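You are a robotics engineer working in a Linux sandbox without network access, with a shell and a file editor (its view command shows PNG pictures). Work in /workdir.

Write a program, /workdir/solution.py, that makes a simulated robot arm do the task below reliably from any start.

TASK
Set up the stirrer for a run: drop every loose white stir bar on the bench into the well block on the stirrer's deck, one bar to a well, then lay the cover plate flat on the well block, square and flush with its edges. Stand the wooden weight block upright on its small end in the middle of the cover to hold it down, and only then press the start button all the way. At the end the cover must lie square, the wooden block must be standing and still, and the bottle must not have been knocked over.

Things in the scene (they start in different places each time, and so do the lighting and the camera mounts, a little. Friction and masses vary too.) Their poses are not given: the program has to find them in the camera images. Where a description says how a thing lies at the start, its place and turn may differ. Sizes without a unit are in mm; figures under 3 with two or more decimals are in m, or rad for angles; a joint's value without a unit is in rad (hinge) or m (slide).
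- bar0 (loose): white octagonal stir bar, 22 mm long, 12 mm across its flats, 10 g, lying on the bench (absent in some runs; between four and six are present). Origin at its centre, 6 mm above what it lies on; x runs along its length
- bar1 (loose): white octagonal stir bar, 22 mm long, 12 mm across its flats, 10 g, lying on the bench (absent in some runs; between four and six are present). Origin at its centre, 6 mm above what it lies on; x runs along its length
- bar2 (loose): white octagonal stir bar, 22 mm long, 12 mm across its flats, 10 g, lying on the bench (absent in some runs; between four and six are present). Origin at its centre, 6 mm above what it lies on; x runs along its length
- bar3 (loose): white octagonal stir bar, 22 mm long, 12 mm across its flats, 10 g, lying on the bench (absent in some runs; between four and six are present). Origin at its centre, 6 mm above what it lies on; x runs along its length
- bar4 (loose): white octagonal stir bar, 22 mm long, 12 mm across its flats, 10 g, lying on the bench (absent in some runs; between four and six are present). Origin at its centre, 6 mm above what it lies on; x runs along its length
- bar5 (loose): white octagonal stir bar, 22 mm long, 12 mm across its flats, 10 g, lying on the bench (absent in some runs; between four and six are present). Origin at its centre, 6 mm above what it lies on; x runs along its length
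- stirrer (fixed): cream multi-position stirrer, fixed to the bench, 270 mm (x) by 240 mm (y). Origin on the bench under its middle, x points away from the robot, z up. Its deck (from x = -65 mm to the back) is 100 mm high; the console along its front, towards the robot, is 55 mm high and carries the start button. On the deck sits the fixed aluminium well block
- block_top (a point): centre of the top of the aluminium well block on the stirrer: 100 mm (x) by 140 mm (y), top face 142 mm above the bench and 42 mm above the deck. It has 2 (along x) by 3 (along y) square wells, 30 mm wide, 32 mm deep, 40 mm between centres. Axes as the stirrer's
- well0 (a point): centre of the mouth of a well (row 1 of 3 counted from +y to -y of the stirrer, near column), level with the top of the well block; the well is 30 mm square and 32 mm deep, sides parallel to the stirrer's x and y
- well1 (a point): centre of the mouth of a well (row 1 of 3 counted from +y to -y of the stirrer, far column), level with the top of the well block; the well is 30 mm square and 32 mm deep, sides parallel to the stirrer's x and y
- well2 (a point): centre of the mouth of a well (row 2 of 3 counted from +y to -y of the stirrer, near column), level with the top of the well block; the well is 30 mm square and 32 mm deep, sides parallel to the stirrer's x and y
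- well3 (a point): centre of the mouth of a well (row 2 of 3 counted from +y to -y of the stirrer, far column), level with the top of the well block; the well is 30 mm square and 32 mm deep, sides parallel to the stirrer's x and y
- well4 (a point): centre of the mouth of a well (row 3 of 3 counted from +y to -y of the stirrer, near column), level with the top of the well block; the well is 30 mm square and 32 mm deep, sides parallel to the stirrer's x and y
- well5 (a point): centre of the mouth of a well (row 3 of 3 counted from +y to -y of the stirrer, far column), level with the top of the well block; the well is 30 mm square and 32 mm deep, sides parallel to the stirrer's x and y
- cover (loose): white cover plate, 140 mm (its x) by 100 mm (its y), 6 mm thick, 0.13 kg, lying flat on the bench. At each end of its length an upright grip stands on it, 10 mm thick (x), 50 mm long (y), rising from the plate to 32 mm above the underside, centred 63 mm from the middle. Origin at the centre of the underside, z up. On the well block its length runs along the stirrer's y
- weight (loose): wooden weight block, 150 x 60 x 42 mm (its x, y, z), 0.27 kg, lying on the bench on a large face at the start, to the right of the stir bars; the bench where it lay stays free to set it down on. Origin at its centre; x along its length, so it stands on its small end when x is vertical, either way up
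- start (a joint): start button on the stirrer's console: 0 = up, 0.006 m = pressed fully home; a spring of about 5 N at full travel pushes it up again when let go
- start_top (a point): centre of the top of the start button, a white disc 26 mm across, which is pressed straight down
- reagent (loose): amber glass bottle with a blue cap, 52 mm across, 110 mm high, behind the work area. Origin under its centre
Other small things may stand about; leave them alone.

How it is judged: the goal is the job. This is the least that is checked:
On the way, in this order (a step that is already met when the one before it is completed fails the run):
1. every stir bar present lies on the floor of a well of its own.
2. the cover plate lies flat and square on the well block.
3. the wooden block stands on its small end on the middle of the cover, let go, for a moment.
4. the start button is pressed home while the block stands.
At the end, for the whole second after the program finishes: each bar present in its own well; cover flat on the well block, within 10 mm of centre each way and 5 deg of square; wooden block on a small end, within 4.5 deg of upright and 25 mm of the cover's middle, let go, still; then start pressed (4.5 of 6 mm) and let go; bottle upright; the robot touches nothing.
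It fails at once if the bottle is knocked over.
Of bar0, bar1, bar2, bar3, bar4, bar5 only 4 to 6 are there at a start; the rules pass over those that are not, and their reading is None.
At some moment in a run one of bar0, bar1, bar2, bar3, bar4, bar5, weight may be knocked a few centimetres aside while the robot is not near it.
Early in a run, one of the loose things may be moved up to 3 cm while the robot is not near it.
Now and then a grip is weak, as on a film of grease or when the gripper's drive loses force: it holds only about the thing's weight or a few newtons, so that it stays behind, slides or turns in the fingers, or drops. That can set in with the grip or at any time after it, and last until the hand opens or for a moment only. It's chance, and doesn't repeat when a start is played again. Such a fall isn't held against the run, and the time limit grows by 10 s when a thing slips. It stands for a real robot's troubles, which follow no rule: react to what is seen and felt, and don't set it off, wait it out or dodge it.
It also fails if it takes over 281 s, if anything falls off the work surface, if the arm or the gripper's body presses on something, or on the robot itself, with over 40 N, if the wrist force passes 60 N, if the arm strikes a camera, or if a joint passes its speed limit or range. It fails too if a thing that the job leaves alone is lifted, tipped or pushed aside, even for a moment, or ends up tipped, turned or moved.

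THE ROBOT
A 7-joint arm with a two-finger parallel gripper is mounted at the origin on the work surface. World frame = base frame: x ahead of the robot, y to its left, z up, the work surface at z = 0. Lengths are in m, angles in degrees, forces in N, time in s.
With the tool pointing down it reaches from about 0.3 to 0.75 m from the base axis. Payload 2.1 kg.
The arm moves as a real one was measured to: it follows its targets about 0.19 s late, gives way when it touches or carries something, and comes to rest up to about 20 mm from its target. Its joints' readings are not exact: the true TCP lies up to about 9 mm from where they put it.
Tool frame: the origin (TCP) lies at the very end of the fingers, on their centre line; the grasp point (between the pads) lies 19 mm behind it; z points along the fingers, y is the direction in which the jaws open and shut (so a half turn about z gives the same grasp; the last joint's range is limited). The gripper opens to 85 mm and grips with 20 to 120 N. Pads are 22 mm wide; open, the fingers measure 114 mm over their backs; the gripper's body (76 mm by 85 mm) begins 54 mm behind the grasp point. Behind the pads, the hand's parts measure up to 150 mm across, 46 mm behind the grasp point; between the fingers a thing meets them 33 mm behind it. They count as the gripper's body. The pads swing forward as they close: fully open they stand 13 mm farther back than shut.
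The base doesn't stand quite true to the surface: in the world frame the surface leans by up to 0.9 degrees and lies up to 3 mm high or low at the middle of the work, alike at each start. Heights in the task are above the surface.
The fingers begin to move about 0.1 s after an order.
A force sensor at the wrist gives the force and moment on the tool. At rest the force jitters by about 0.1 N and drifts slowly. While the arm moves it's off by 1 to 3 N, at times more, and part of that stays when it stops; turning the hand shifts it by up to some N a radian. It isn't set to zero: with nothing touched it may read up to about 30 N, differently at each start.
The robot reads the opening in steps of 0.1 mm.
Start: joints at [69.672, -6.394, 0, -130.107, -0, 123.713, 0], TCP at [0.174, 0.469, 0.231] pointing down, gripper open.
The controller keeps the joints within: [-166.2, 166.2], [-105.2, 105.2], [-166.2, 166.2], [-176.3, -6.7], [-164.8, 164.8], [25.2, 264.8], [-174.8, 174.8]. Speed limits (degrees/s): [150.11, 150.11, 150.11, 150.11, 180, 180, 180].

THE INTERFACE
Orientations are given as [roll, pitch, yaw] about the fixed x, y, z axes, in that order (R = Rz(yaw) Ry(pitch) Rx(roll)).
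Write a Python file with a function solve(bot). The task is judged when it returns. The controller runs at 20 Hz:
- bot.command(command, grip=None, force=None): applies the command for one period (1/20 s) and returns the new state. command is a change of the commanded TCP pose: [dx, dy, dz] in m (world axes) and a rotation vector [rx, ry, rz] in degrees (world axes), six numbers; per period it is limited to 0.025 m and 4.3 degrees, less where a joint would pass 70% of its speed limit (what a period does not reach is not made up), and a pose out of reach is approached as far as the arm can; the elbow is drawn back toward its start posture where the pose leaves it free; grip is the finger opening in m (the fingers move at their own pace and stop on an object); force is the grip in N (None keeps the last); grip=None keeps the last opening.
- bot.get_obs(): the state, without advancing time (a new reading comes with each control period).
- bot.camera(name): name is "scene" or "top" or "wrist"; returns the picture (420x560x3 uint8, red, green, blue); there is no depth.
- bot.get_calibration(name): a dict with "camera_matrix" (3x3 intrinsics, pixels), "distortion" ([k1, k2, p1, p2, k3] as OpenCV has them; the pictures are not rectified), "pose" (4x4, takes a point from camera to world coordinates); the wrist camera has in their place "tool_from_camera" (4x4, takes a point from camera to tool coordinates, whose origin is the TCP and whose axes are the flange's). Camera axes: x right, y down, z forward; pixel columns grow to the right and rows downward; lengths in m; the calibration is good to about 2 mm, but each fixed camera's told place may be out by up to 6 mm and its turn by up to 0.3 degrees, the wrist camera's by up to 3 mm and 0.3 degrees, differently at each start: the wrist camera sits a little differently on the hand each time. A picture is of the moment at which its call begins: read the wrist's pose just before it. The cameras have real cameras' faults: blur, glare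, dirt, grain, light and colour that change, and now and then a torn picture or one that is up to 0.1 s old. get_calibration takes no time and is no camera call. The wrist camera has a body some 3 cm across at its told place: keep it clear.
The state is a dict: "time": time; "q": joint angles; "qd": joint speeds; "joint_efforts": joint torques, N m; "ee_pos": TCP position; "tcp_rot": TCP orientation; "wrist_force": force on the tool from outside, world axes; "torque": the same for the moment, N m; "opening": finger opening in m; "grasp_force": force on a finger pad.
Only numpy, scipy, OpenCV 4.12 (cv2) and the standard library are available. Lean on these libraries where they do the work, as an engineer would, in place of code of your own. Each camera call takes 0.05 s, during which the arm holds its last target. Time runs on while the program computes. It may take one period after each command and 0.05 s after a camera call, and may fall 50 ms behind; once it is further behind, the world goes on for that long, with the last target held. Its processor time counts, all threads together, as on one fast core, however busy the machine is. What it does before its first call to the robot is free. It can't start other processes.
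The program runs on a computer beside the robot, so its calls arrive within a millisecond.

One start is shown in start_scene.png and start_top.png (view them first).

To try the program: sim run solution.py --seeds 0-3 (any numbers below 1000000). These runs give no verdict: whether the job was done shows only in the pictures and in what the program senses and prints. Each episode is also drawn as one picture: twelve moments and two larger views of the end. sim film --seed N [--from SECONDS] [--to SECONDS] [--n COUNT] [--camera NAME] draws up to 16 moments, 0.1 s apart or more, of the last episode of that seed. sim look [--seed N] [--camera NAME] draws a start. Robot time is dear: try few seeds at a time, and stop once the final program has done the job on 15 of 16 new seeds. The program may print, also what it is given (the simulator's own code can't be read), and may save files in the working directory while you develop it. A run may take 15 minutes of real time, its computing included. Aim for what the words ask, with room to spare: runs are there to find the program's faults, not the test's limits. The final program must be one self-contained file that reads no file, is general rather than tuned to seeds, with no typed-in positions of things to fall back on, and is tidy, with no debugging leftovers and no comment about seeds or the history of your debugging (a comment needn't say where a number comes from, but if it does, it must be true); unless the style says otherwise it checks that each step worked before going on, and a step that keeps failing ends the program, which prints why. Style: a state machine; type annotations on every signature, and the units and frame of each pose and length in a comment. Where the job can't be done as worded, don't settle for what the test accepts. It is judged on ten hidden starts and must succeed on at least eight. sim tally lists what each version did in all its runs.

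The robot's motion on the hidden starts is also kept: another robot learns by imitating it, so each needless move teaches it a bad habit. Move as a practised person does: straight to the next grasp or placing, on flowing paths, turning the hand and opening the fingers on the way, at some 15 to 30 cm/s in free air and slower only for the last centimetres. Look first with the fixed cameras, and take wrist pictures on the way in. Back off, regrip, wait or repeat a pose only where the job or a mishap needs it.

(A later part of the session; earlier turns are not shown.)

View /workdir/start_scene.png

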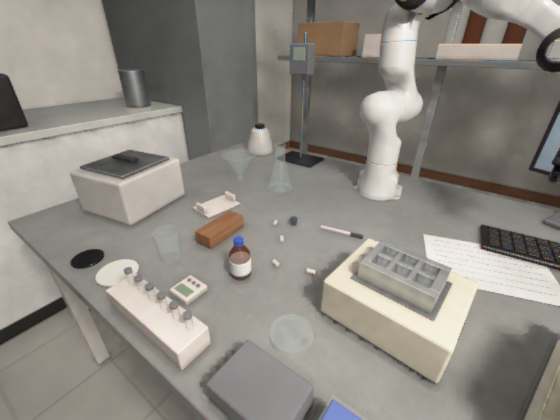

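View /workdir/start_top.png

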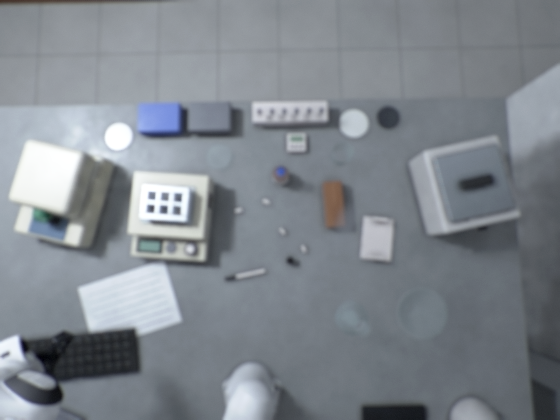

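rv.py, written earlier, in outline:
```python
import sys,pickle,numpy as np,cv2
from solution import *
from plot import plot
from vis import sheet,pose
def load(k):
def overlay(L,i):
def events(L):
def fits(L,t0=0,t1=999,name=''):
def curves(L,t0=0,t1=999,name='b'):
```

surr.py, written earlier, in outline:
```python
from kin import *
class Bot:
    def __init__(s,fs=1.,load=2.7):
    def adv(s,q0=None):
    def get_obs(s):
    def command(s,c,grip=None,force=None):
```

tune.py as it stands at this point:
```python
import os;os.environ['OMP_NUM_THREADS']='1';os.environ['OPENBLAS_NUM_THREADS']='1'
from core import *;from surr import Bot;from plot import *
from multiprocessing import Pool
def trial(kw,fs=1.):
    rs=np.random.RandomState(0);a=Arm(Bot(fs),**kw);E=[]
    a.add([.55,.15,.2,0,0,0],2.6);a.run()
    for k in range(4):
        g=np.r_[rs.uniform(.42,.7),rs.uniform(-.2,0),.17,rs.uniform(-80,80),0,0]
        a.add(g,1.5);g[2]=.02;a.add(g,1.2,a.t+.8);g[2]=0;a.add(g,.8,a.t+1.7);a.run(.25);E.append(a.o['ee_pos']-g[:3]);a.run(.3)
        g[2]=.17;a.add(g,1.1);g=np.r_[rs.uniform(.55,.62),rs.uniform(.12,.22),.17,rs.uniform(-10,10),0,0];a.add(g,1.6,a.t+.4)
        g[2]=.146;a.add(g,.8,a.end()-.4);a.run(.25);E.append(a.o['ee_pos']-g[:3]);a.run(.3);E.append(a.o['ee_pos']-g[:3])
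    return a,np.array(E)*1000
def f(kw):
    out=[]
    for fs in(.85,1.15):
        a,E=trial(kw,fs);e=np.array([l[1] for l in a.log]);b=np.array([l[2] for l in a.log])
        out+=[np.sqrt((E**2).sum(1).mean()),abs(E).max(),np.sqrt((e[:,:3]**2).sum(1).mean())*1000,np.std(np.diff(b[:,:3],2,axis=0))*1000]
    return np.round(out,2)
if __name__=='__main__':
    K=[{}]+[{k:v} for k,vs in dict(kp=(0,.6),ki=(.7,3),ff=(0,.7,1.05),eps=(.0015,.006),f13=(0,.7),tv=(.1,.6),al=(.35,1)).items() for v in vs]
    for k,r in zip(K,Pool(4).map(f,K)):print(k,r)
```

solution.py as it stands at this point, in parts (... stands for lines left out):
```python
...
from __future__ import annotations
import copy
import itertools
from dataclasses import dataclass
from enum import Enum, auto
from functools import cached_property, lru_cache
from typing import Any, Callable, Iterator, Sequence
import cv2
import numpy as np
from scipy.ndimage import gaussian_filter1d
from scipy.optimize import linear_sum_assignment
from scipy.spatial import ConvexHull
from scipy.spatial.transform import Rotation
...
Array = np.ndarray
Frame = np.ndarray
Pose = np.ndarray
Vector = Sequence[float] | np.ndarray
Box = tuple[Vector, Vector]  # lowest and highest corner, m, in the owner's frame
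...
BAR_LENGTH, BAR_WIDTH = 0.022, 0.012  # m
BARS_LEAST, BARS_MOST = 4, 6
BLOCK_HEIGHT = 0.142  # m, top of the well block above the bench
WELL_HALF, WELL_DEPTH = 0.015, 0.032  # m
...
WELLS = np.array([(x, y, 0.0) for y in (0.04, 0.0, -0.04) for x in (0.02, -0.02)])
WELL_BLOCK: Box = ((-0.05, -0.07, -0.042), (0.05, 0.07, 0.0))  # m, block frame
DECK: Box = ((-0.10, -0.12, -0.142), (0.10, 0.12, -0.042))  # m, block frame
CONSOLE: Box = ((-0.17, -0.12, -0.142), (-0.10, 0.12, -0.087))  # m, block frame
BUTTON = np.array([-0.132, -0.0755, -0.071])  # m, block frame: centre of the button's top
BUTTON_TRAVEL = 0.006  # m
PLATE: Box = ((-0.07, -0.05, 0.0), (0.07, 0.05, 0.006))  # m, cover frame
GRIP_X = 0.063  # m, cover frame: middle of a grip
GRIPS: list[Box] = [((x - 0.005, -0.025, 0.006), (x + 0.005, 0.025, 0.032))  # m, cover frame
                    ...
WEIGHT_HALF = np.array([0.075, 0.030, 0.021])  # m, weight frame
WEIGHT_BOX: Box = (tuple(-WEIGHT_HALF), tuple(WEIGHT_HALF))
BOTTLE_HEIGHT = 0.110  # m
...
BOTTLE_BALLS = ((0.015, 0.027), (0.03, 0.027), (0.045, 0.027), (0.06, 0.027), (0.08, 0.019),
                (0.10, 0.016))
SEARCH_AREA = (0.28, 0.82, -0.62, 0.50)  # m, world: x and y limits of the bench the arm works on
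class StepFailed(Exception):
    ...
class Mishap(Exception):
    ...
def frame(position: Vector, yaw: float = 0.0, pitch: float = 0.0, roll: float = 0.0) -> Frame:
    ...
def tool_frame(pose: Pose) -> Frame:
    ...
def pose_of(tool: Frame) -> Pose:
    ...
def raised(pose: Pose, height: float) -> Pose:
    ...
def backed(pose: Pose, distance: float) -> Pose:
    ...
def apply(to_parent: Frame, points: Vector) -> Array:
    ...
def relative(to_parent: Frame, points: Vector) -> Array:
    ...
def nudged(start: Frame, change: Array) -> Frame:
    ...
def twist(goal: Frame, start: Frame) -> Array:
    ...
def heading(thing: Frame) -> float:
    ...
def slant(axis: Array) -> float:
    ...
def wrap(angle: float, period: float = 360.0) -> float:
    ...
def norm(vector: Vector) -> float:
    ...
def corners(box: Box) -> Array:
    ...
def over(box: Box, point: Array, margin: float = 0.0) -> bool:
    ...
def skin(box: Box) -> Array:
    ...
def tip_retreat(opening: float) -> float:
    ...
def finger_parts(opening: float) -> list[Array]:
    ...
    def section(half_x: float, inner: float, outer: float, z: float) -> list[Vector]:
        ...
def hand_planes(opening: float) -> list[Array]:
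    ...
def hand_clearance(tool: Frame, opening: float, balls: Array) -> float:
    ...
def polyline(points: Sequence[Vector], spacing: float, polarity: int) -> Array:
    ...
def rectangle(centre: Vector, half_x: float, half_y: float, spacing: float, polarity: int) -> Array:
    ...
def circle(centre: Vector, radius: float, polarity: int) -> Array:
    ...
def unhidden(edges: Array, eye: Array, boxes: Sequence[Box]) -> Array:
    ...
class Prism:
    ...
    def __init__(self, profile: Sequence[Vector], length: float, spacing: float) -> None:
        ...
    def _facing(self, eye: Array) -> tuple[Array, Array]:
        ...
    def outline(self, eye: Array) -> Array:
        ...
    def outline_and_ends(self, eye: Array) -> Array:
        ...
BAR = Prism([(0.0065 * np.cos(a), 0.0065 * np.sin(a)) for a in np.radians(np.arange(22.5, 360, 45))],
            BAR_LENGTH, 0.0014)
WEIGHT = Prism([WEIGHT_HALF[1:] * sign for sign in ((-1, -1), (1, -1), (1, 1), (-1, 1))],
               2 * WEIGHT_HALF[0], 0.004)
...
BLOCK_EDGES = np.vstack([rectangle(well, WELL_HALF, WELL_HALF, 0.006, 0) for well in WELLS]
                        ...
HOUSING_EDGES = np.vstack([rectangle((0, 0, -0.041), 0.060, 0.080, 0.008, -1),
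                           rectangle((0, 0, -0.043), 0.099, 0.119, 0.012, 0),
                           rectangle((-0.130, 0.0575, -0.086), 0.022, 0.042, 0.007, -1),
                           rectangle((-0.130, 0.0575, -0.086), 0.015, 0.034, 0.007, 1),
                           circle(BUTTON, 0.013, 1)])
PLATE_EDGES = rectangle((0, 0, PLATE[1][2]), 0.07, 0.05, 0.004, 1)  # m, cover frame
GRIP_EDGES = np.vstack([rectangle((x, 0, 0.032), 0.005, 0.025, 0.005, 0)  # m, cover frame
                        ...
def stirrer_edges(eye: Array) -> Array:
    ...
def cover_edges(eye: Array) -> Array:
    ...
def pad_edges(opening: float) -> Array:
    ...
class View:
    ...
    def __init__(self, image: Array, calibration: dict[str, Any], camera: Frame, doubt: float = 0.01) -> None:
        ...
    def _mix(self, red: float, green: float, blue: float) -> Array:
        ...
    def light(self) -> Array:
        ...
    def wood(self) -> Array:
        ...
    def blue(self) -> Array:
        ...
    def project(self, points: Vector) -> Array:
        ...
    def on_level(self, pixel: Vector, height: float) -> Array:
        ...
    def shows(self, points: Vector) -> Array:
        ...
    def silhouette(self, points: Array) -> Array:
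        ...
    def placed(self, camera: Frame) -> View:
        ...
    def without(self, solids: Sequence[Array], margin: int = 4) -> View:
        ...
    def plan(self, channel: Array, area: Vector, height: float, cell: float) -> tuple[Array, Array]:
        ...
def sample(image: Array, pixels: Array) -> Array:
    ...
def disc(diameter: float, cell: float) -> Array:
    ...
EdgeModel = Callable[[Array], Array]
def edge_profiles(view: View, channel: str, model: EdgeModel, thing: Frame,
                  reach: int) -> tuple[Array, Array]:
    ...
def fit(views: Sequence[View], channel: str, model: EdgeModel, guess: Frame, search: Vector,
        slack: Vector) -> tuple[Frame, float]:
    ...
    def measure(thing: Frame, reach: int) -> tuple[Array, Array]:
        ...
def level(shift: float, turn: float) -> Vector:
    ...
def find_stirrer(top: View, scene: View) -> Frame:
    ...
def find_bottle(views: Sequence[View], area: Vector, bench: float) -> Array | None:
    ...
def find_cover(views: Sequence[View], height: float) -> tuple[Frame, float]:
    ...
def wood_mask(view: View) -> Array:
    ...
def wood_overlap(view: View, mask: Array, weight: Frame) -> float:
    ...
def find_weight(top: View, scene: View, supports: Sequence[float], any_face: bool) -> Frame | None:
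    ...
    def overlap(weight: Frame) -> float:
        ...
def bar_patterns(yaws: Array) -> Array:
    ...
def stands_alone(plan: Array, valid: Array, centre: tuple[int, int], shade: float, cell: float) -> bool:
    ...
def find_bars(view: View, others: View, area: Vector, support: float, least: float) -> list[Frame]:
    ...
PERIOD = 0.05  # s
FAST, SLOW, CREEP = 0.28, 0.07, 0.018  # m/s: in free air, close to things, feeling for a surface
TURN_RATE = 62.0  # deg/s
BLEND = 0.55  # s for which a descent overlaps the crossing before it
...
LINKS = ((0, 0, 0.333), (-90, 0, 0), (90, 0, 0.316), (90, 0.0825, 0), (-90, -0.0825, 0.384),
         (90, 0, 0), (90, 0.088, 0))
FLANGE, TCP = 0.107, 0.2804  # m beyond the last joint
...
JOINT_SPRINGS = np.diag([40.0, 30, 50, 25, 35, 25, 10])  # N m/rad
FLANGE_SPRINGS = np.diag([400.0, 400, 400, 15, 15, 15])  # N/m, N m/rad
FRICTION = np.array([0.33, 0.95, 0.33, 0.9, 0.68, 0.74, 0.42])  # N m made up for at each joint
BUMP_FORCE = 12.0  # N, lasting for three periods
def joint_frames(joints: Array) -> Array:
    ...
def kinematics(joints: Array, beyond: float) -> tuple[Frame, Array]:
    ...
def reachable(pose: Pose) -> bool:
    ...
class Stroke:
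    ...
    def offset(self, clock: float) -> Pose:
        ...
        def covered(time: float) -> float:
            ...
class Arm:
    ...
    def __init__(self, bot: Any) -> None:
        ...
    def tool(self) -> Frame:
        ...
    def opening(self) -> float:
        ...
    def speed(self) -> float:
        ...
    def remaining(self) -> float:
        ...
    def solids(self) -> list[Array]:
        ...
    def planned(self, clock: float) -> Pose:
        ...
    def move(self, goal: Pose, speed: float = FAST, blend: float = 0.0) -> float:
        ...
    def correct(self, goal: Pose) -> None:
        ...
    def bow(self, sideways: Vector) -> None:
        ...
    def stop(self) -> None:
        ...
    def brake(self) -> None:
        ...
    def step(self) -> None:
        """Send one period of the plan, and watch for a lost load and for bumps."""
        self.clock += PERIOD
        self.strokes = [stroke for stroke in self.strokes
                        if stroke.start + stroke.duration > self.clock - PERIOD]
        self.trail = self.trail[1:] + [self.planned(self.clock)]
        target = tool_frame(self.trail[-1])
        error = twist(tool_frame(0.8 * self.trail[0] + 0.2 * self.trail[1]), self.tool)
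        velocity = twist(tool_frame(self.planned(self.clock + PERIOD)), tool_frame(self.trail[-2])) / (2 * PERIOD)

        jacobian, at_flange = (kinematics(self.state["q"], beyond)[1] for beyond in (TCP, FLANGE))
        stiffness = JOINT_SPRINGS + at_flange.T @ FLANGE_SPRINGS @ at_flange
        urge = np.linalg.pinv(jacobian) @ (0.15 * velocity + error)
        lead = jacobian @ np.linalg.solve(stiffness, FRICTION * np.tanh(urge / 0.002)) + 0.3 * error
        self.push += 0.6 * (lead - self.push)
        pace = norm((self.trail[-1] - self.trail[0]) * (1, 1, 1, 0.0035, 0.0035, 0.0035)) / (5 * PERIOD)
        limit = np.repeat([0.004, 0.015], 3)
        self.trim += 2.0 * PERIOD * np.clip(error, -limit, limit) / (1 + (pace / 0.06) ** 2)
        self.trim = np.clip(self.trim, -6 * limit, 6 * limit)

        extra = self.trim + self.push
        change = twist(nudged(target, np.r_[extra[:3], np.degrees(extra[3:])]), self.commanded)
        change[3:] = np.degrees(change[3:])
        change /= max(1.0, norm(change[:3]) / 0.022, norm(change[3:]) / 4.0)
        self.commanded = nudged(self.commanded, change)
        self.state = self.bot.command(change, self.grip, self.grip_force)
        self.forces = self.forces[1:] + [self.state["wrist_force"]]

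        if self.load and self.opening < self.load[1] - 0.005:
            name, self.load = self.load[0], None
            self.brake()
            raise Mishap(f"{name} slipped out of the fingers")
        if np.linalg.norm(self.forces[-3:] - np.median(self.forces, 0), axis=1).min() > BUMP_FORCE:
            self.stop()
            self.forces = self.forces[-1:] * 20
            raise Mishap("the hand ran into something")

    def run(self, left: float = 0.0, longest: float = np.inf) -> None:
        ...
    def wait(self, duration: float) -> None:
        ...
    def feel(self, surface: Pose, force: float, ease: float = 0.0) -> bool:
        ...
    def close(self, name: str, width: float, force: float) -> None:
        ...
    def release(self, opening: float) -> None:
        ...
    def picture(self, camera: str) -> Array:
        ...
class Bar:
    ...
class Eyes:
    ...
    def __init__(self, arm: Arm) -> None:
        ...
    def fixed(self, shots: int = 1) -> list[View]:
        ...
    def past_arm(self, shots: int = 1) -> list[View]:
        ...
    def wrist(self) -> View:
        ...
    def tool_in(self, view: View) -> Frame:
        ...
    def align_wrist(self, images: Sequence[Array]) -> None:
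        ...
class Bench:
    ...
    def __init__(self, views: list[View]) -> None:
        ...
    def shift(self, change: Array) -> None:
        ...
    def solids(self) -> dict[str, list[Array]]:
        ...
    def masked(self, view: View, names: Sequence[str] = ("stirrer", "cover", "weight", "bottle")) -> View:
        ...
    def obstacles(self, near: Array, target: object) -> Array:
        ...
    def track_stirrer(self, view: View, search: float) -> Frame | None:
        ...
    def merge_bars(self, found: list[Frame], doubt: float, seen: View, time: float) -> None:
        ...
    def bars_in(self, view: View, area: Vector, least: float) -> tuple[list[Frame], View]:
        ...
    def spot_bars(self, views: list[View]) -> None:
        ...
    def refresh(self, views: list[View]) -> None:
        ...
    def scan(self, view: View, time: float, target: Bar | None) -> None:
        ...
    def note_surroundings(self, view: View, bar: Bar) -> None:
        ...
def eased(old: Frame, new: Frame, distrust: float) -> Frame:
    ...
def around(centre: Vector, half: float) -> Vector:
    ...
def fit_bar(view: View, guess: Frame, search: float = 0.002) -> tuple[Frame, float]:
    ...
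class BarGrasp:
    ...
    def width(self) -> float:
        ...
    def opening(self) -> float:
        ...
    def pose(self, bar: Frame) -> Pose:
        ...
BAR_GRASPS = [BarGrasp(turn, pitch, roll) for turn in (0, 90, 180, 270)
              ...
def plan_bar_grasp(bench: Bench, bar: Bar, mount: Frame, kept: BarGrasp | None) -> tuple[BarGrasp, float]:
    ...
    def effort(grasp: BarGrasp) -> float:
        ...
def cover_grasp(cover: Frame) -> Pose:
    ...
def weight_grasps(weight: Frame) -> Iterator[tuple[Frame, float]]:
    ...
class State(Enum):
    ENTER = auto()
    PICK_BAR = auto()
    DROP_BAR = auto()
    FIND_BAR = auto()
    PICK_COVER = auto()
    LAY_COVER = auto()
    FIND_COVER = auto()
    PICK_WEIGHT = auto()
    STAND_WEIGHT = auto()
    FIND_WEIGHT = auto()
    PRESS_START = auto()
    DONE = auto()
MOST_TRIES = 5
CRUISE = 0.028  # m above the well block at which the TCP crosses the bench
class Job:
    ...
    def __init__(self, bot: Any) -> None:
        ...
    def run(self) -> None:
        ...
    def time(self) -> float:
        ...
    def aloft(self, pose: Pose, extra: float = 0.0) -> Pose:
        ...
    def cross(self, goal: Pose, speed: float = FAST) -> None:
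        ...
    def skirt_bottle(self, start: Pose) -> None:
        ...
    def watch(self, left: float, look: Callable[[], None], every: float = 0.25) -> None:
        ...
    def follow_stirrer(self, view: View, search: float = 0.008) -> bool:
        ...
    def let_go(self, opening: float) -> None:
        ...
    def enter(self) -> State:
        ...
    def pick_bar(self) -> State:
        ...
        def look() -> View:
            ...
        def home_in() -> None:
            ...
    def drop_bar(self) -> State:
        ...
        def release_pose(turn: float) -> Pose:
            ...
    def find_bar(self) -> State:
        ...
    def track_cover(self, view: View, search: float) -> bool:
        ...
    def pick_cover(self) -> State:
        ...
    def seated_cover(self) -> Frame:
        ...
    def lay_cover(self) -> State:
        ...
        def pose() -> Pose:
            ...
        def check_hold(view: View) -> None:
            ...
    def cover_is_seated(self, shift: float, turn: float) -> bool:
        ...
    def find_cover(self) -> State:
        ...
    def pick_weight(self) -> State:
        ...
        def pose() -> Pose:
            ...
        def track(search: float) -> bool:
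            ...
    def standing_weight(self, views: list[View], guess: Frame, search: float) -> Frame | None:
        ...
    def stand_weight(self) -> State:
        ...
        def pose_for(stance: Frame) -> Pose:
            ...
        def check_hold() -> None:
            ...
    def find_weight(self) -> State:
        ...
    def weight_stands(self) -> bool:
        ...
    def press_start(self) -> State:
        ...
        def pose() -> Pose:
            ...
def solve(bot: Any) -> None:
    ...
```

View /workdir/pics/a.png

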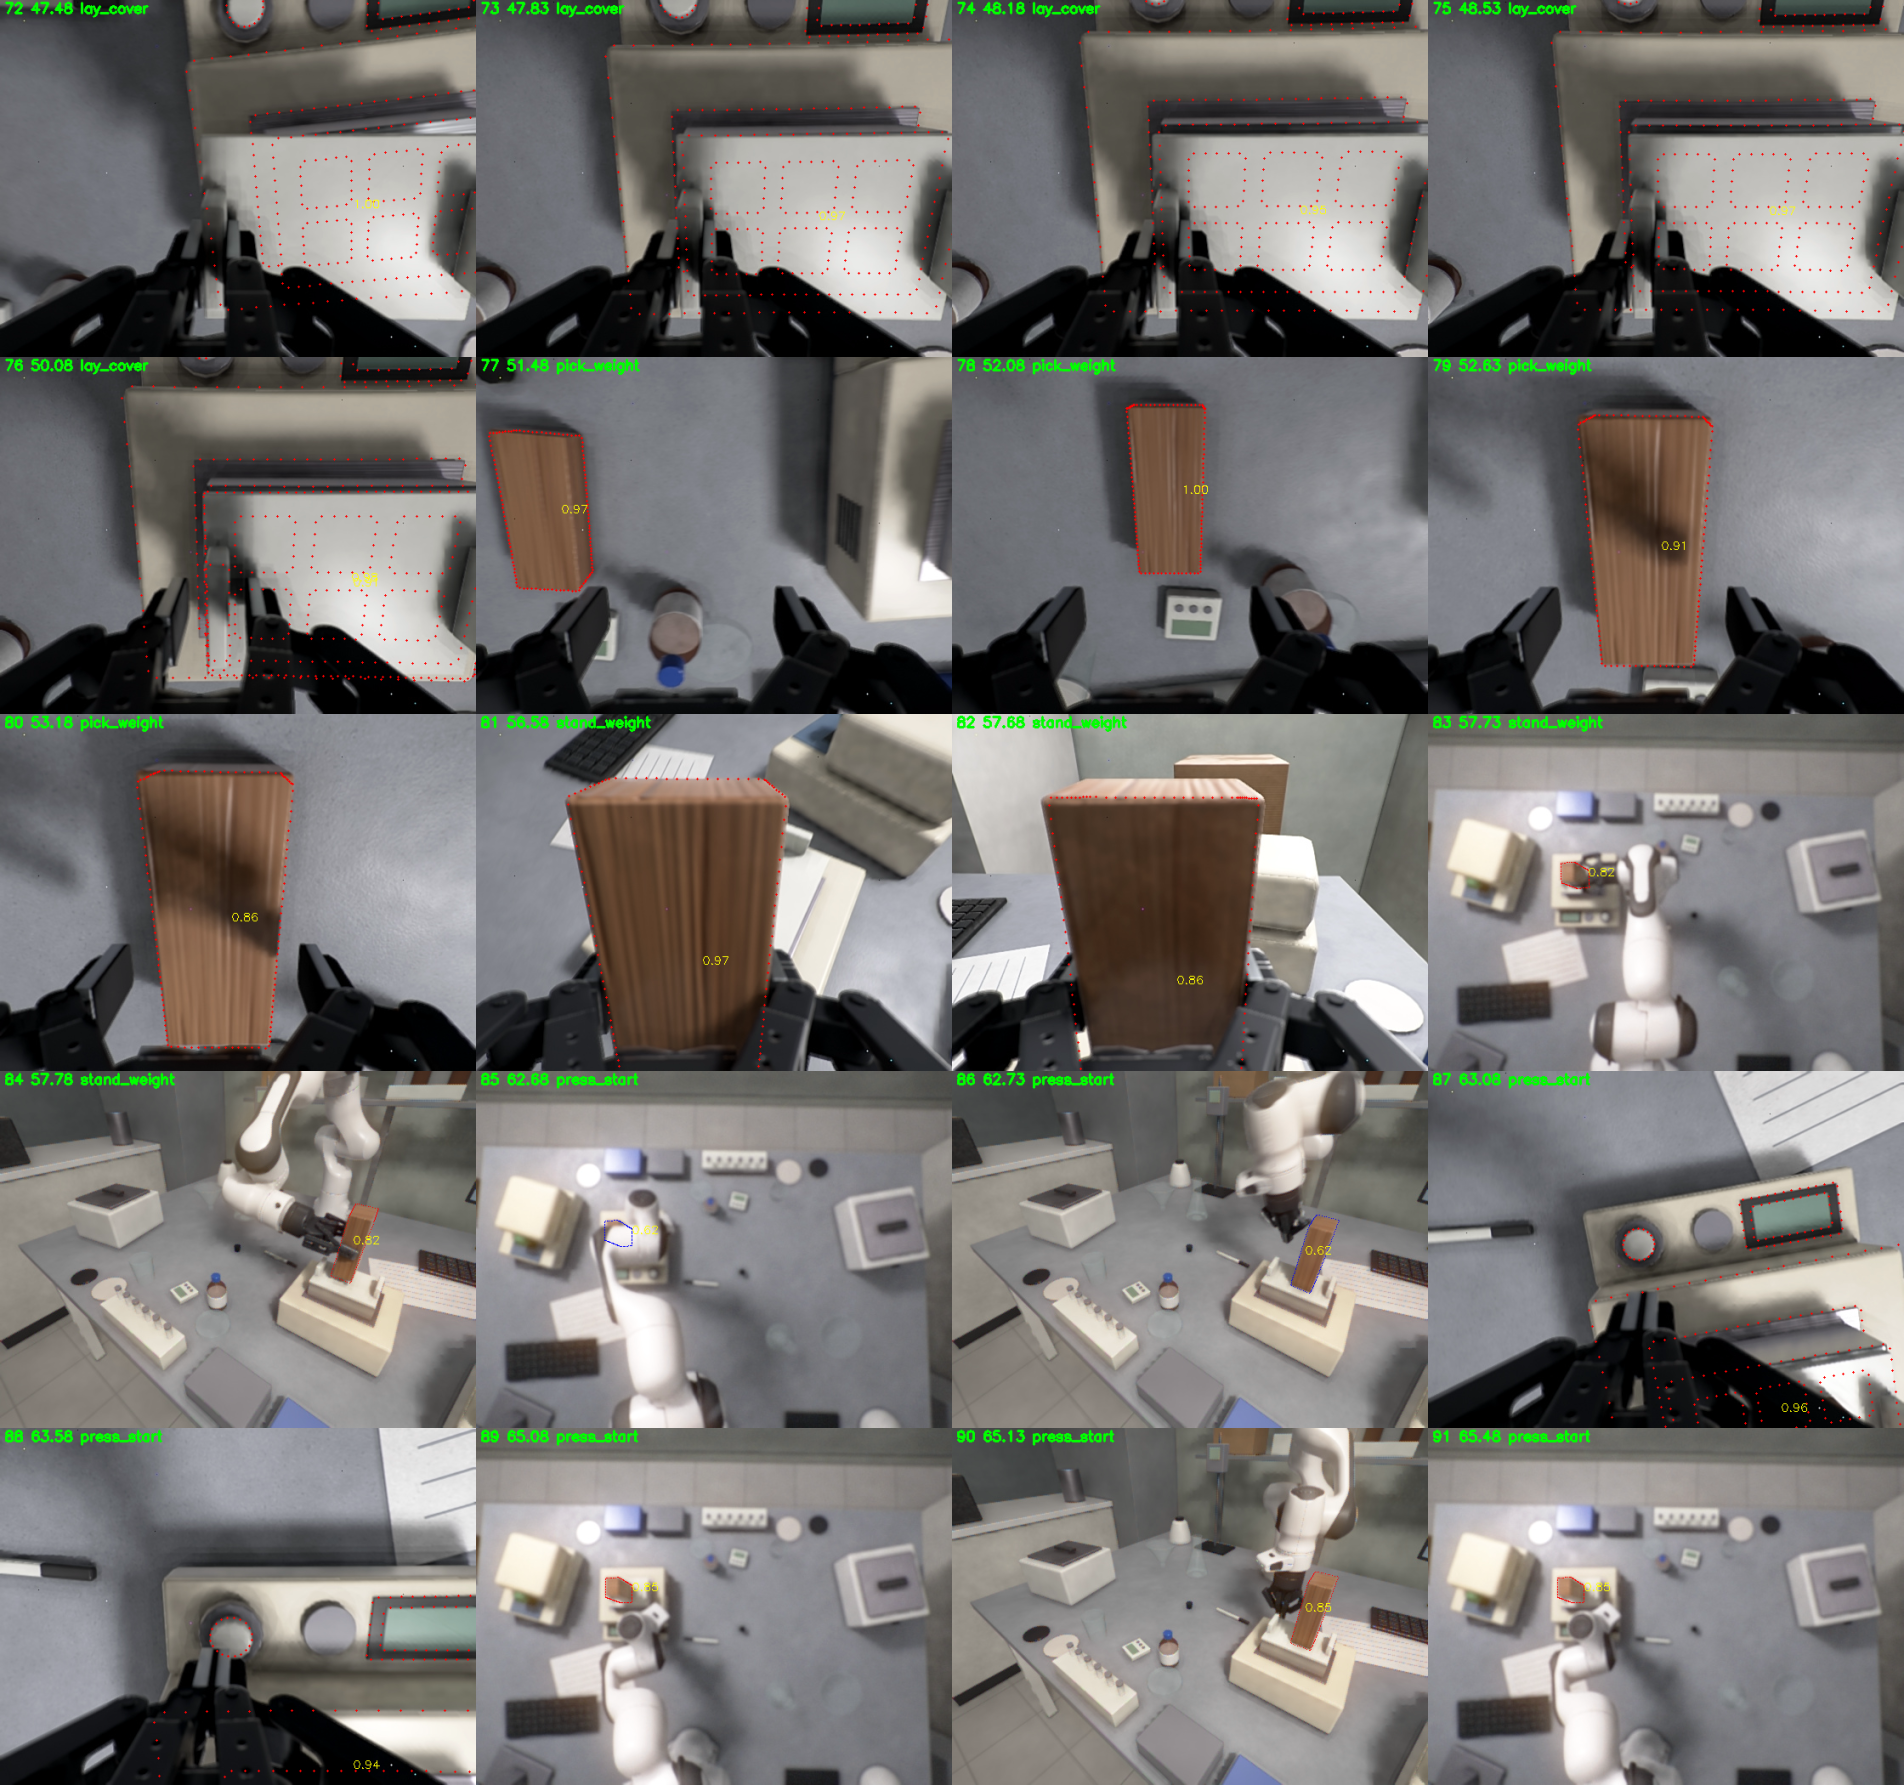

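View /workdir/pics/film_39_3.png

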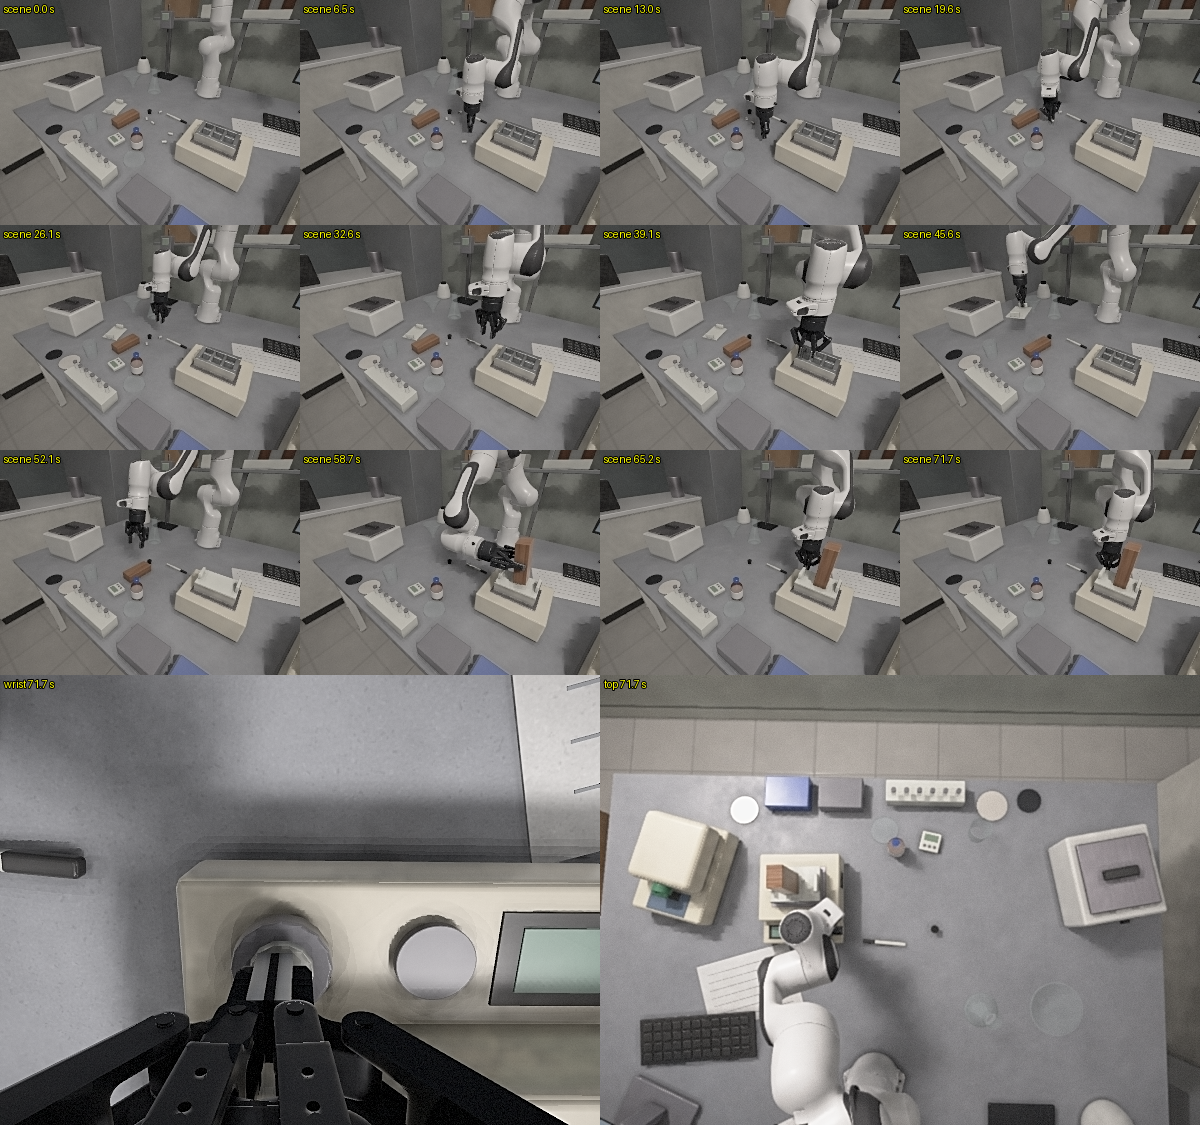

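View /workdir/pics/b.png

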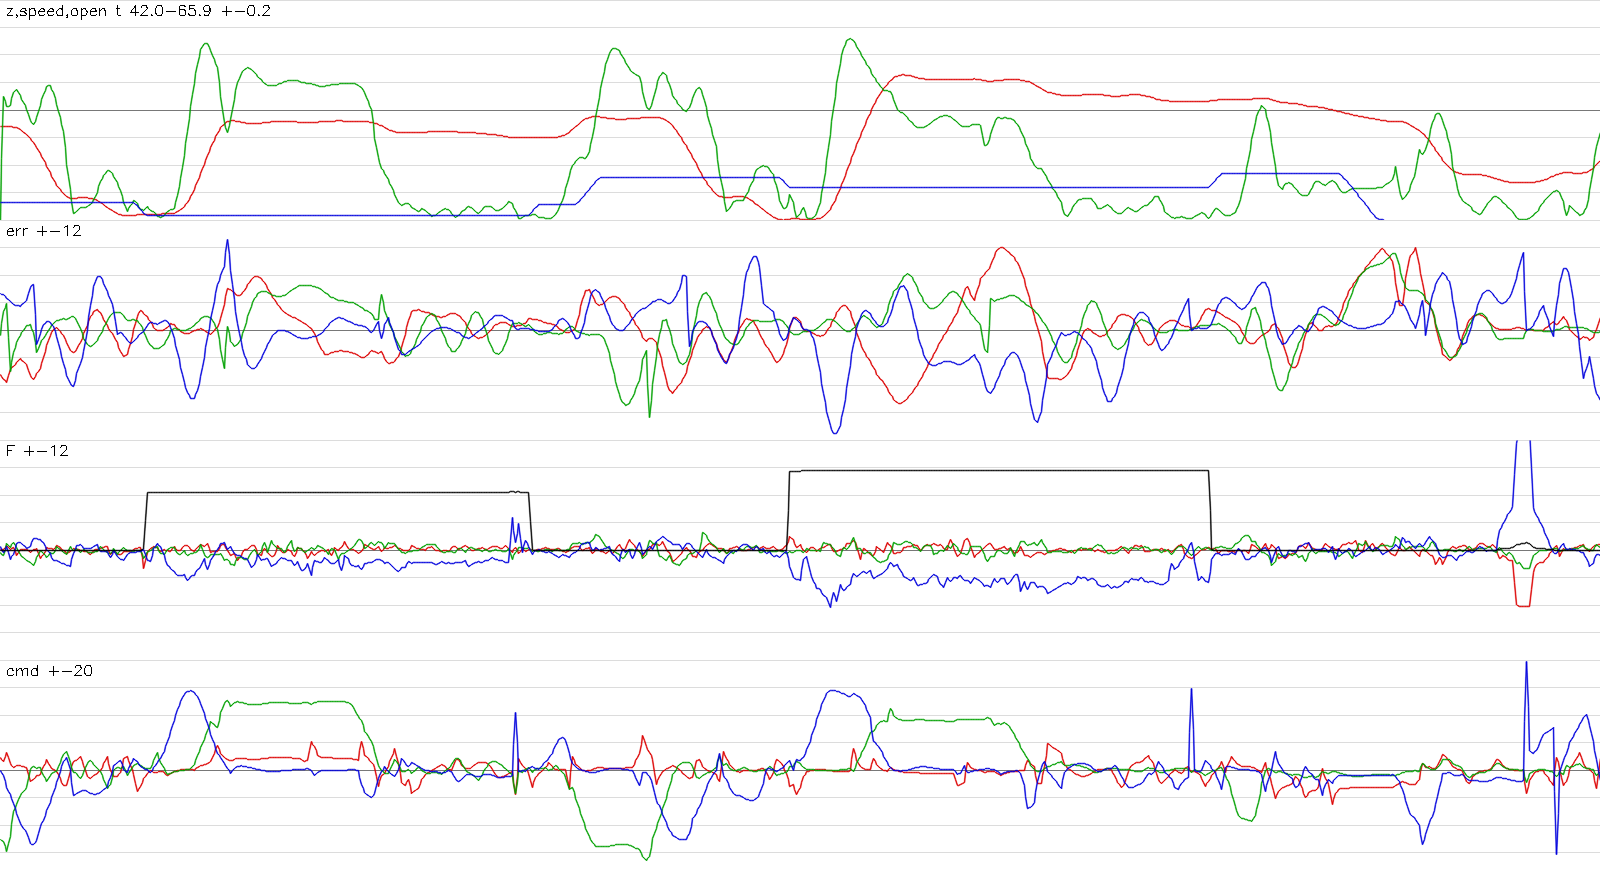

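```bash
cd /workdir; cat > w1.py <<'E'
from rv import *
import glob
rows=[]
for k in (42401,41098,39959):
    L=load(k)
    idx=[i for i,p in enumerate(L['pics']) if p[0]=='wrist' and p[3]=='drop_bar' and L['pics'][i-1][0]=='scene']
    r=[]
    for i in idx[:5]:
        n,o,im,c,s=L['pics'][i];v=View(im,L['cal'][n],frame(o['ee_pos'],*o['tcp_rot'][::-1])@s['mount'])
        X,Y=np.meshgrid(np.arange(-.065,.065,.0004),np.arange(-.05,.045,.0004));P=apply(s['block'],np.stack([Y,X,0*X-.024],-1))
        r.append(np.uint8((sample(im,v.project(P))/255)**.7*255))
    rows+=r+[r[0]*0]*(5-len(r))
sheet(rows,5)
for k in (42401,41098):
    L=load(k)
    for i,p in enumerate(L['pics']):
        if p[0]!='wrist' and p[3]=='drop_bar':
            s=p[4];v=View(p[2],L['cal'][p[0]],s['places'][p[0]]);print(k,i,p[0],[tuple(b[:2,3].round(3).tolist()) for b in find_bars(v,v,(.3,.45,-.12,.08),s['height'],.03)])
E
python3 w1.py
cat > tune2.py <<'E'
import os;os.environ['OMP_NUM_THREADS']='1';os.environ['OPENBLAS_NUM_THREADS']='1'
import numpy as np;from surr import Bot
from multiprocessing import Pool
src=open('solution.py').read()
def f(kw):
    p=dict(ka=0,kd=0,kp=.3,ki=2.,lag=.2,eps=.002,tv=.15,ks=1.);p.update(kw)
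    s=src.replace('+ 0.3 * error','+ %g*error + %g*(twist(tool_frame(self.planned(self.clock+PERIOD)),target)-twist(target,tool_frame(self.planned(self.clock-PERIOD))))/PERIOD**2 + %g*(twist(tool_frame(self.trail[2]),tool_frame(self.trail[0]))/(2*PERIOD)-jacobian@np.radians(self.state["qd"]))'%(p['kp'],p['ka'],p['kd'])).replace('2.0 * PERIOD * np.clip','%g*PERIOD*np.clip'%p['ki']).replace('0.8 * self.trail[0] + 0.2 * self.trail[1]','%g*self.trail[0]+%g*self.trail[1]'%(1-p['lag'],p['lag'])).replace('urge / 0.002','urge/%g'%p['eps']).replace('0.15 * velocity + error','%g*velocity+%g*error'%(p['tv'],p['ks']))
    import types,sys;m=types.ModuleType('m');sys.modules['m']=m;exec(s,m.__dict__)
    rs=np.random.RandomState(0);b=Bot();a=m.Arm(b);E=[];A=[];V=[];C=[];st=a.step
    def step():
        c0=a.commanded[:3,3].copy();st();A.append(a.state['ee_pos']-((1-p['lag'])*a.trail[1]+p['lag']*a.trail[2])[:3]);C.append(a.commanded[:3,3]-c0)
    a.step=step
    a.move(np.array([.58,.24,.17,0,0,0]));a.run()
    for k in range(5):
        g=np.r_[rs.uniform(.42,.7),rs.uniform(-.2,0),.17,rs.uniform(-80,80),0,0]
        a.move(g,blend=.3);a.run(.8);a.picture('w');g[2]=.035;a.move(g,.25,.55);a.run(.7);a.picture('w');g[2]=.006;a.move(g,.07,.3);a.run(.25);a.picture('w');g[2]=0;a.move(g,.018,.17)
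        a.run();E.append(np.r_[(a.state['ee_pos']-g[:3])[:2],0]);a.wait(.4)
        g[2]=.17;a.move(g);g=np.r_[rs.uniform(.56,.62),rs.uniform(.2,.28),.17,rs.uniform(-10,10),0,0];a.move(g,blend=.62)
        g[2]=.146;a.move(g,.1,.4);a.run()
        for _ in range(3): a.wait(.2);E.append(a.state['ee_pos']-g[:3]);V.append(a.speed)
        g[2]=.17;a.move(g)
    E=np.array(E)*1000;A=np.array(A)*1000
    return np.round([np.sqrt((E**2).sum(1).mean()),abs(E).max(),np.mean(V)*1000,np.sqrt((A**2).sum(1).mean()),abs(A).max(),np.std(np.diff(C,axis=0))*1000],2)
if __name__=='__main__':
    import sys
    K=eval(sys.argv[1])
    for k,r in zip(K,Pool(4).map(f,K)):print(k,r)
E
python3 tune2.py "[{}]+[dict(ka=a,kd=d,lag=l) for a in (0,.006,.012) for d in (0,.04,.08) for l in (.2,.6)]"
```

View /workdir/pics/a.png

```text
42401 16 top []
42401 17 scene []
42401 25 top []
42401 26 scene []
42401 34 top []
42401 35 scene [(0.411, -0.064)]
42401 49 top [(0.411, -0.08)]
42401 50 scene []
42401 59 top [(0.411, -0.074)]
42401 60 scene [(0.412, -0.004), (0.412, -0.032), (0.41, -0.063)]
41098 16 top []
41098 17 scene [(0.369, 0.005)]
41098 31 top []
41098 32 scene []
41098 40 top []
41098 41 scene []
41098 50 top []
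41098 51 scene []
41098 61 top []
41098 62 scene []
{} [ 3.05  5.13 24.3   4.63 11.47  1.09]
{'ka': 0, 'kd': 0, 'lag': 0.2} [ 3.05  5.13 24.33  4.63 11.49  1.09]
{'ka': 0, 'kd': 0, 'lag': 0.6} [ 3.25  5.7  26.27  4.05  8.13  1.07]
{'ka': 0, 'kd': 0.04, 'lag': 0.2} [ 2.69  4.89 23.26  4.4  11.04  1.13]
{'ka': 0, 'kd': 0.04, 'lag': 0.6} [ 2.88  5.4  24.31  3.53  7.5   1.12]
{'ka': 0, 'kd': 0.08, 'lag': 0.2} [ 2.5   4.5  23.41  4.31 10.6   1.27]
{'ka': 0, 'kd': 0.08, 'lag': 0.6} [ 2.69  5.02 22.99  3.25  7.35  1.28]
{'ka': 0.006, 'kd': 0, 'lag': 0.2} [ 2.3   3.04 20.    4.37 11.38  1.04]
{'ka': 0.006, 'kd': 0, 'lag': 0.6} [ 2.44  3.63 21.82  3.43  8.19  0.97]
{'ka': 0.006, 'kd': 0.04, 'lag': 0.2} [ 2.19  3.51 18.3   4.26 11.07  1.03]
{'ka': 0.006, 'kd': 0.04, 'lag': 0.6} [ 2.28  4.   21.59  3.1   7.    1.01]
{'ka': 0.006, 'kd': 0.08, 'lag': 0.2} [ 2.22  3.86 18.97  4.32 10.85  1.17]
{'ka': 0.006, 'kd': 0.08, 'lag': 0.6} [ 2.23  4.4  22.15  2.98  6.71  1.17]
{'ka': 0.012, 'kd': 0, 'lag': 0.2} [ 2.61  3.13 26.69  5.6  11.66  1.14]
{'ka': 0.012, 'kd': 0, 'lag': 0.6} [ 2.68  3.35 27.6   4.57 10.43  1.04]
{'ka': 0.012, 'kd': 0.04, 'lag': 0.2} [ 2.14  2.85 21.95  5.23 11.92  1.07]
{'ka': 0.012, 'kd': 0.04, 'lag': 0.6} [ 2.22  2.86 23.32  4.08  8.26  1.08]
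{'ka': 0.012, 'kd': 0.08, 'lag': 0.2} [ 2.1   2.51 21.3   5.18 11.85  1.22]
{'ka': 0.012, 'kd': 0.08, 'lag': 0.6} [ 2.12  3.11 24.9   3.91  7.8   1.25]
```

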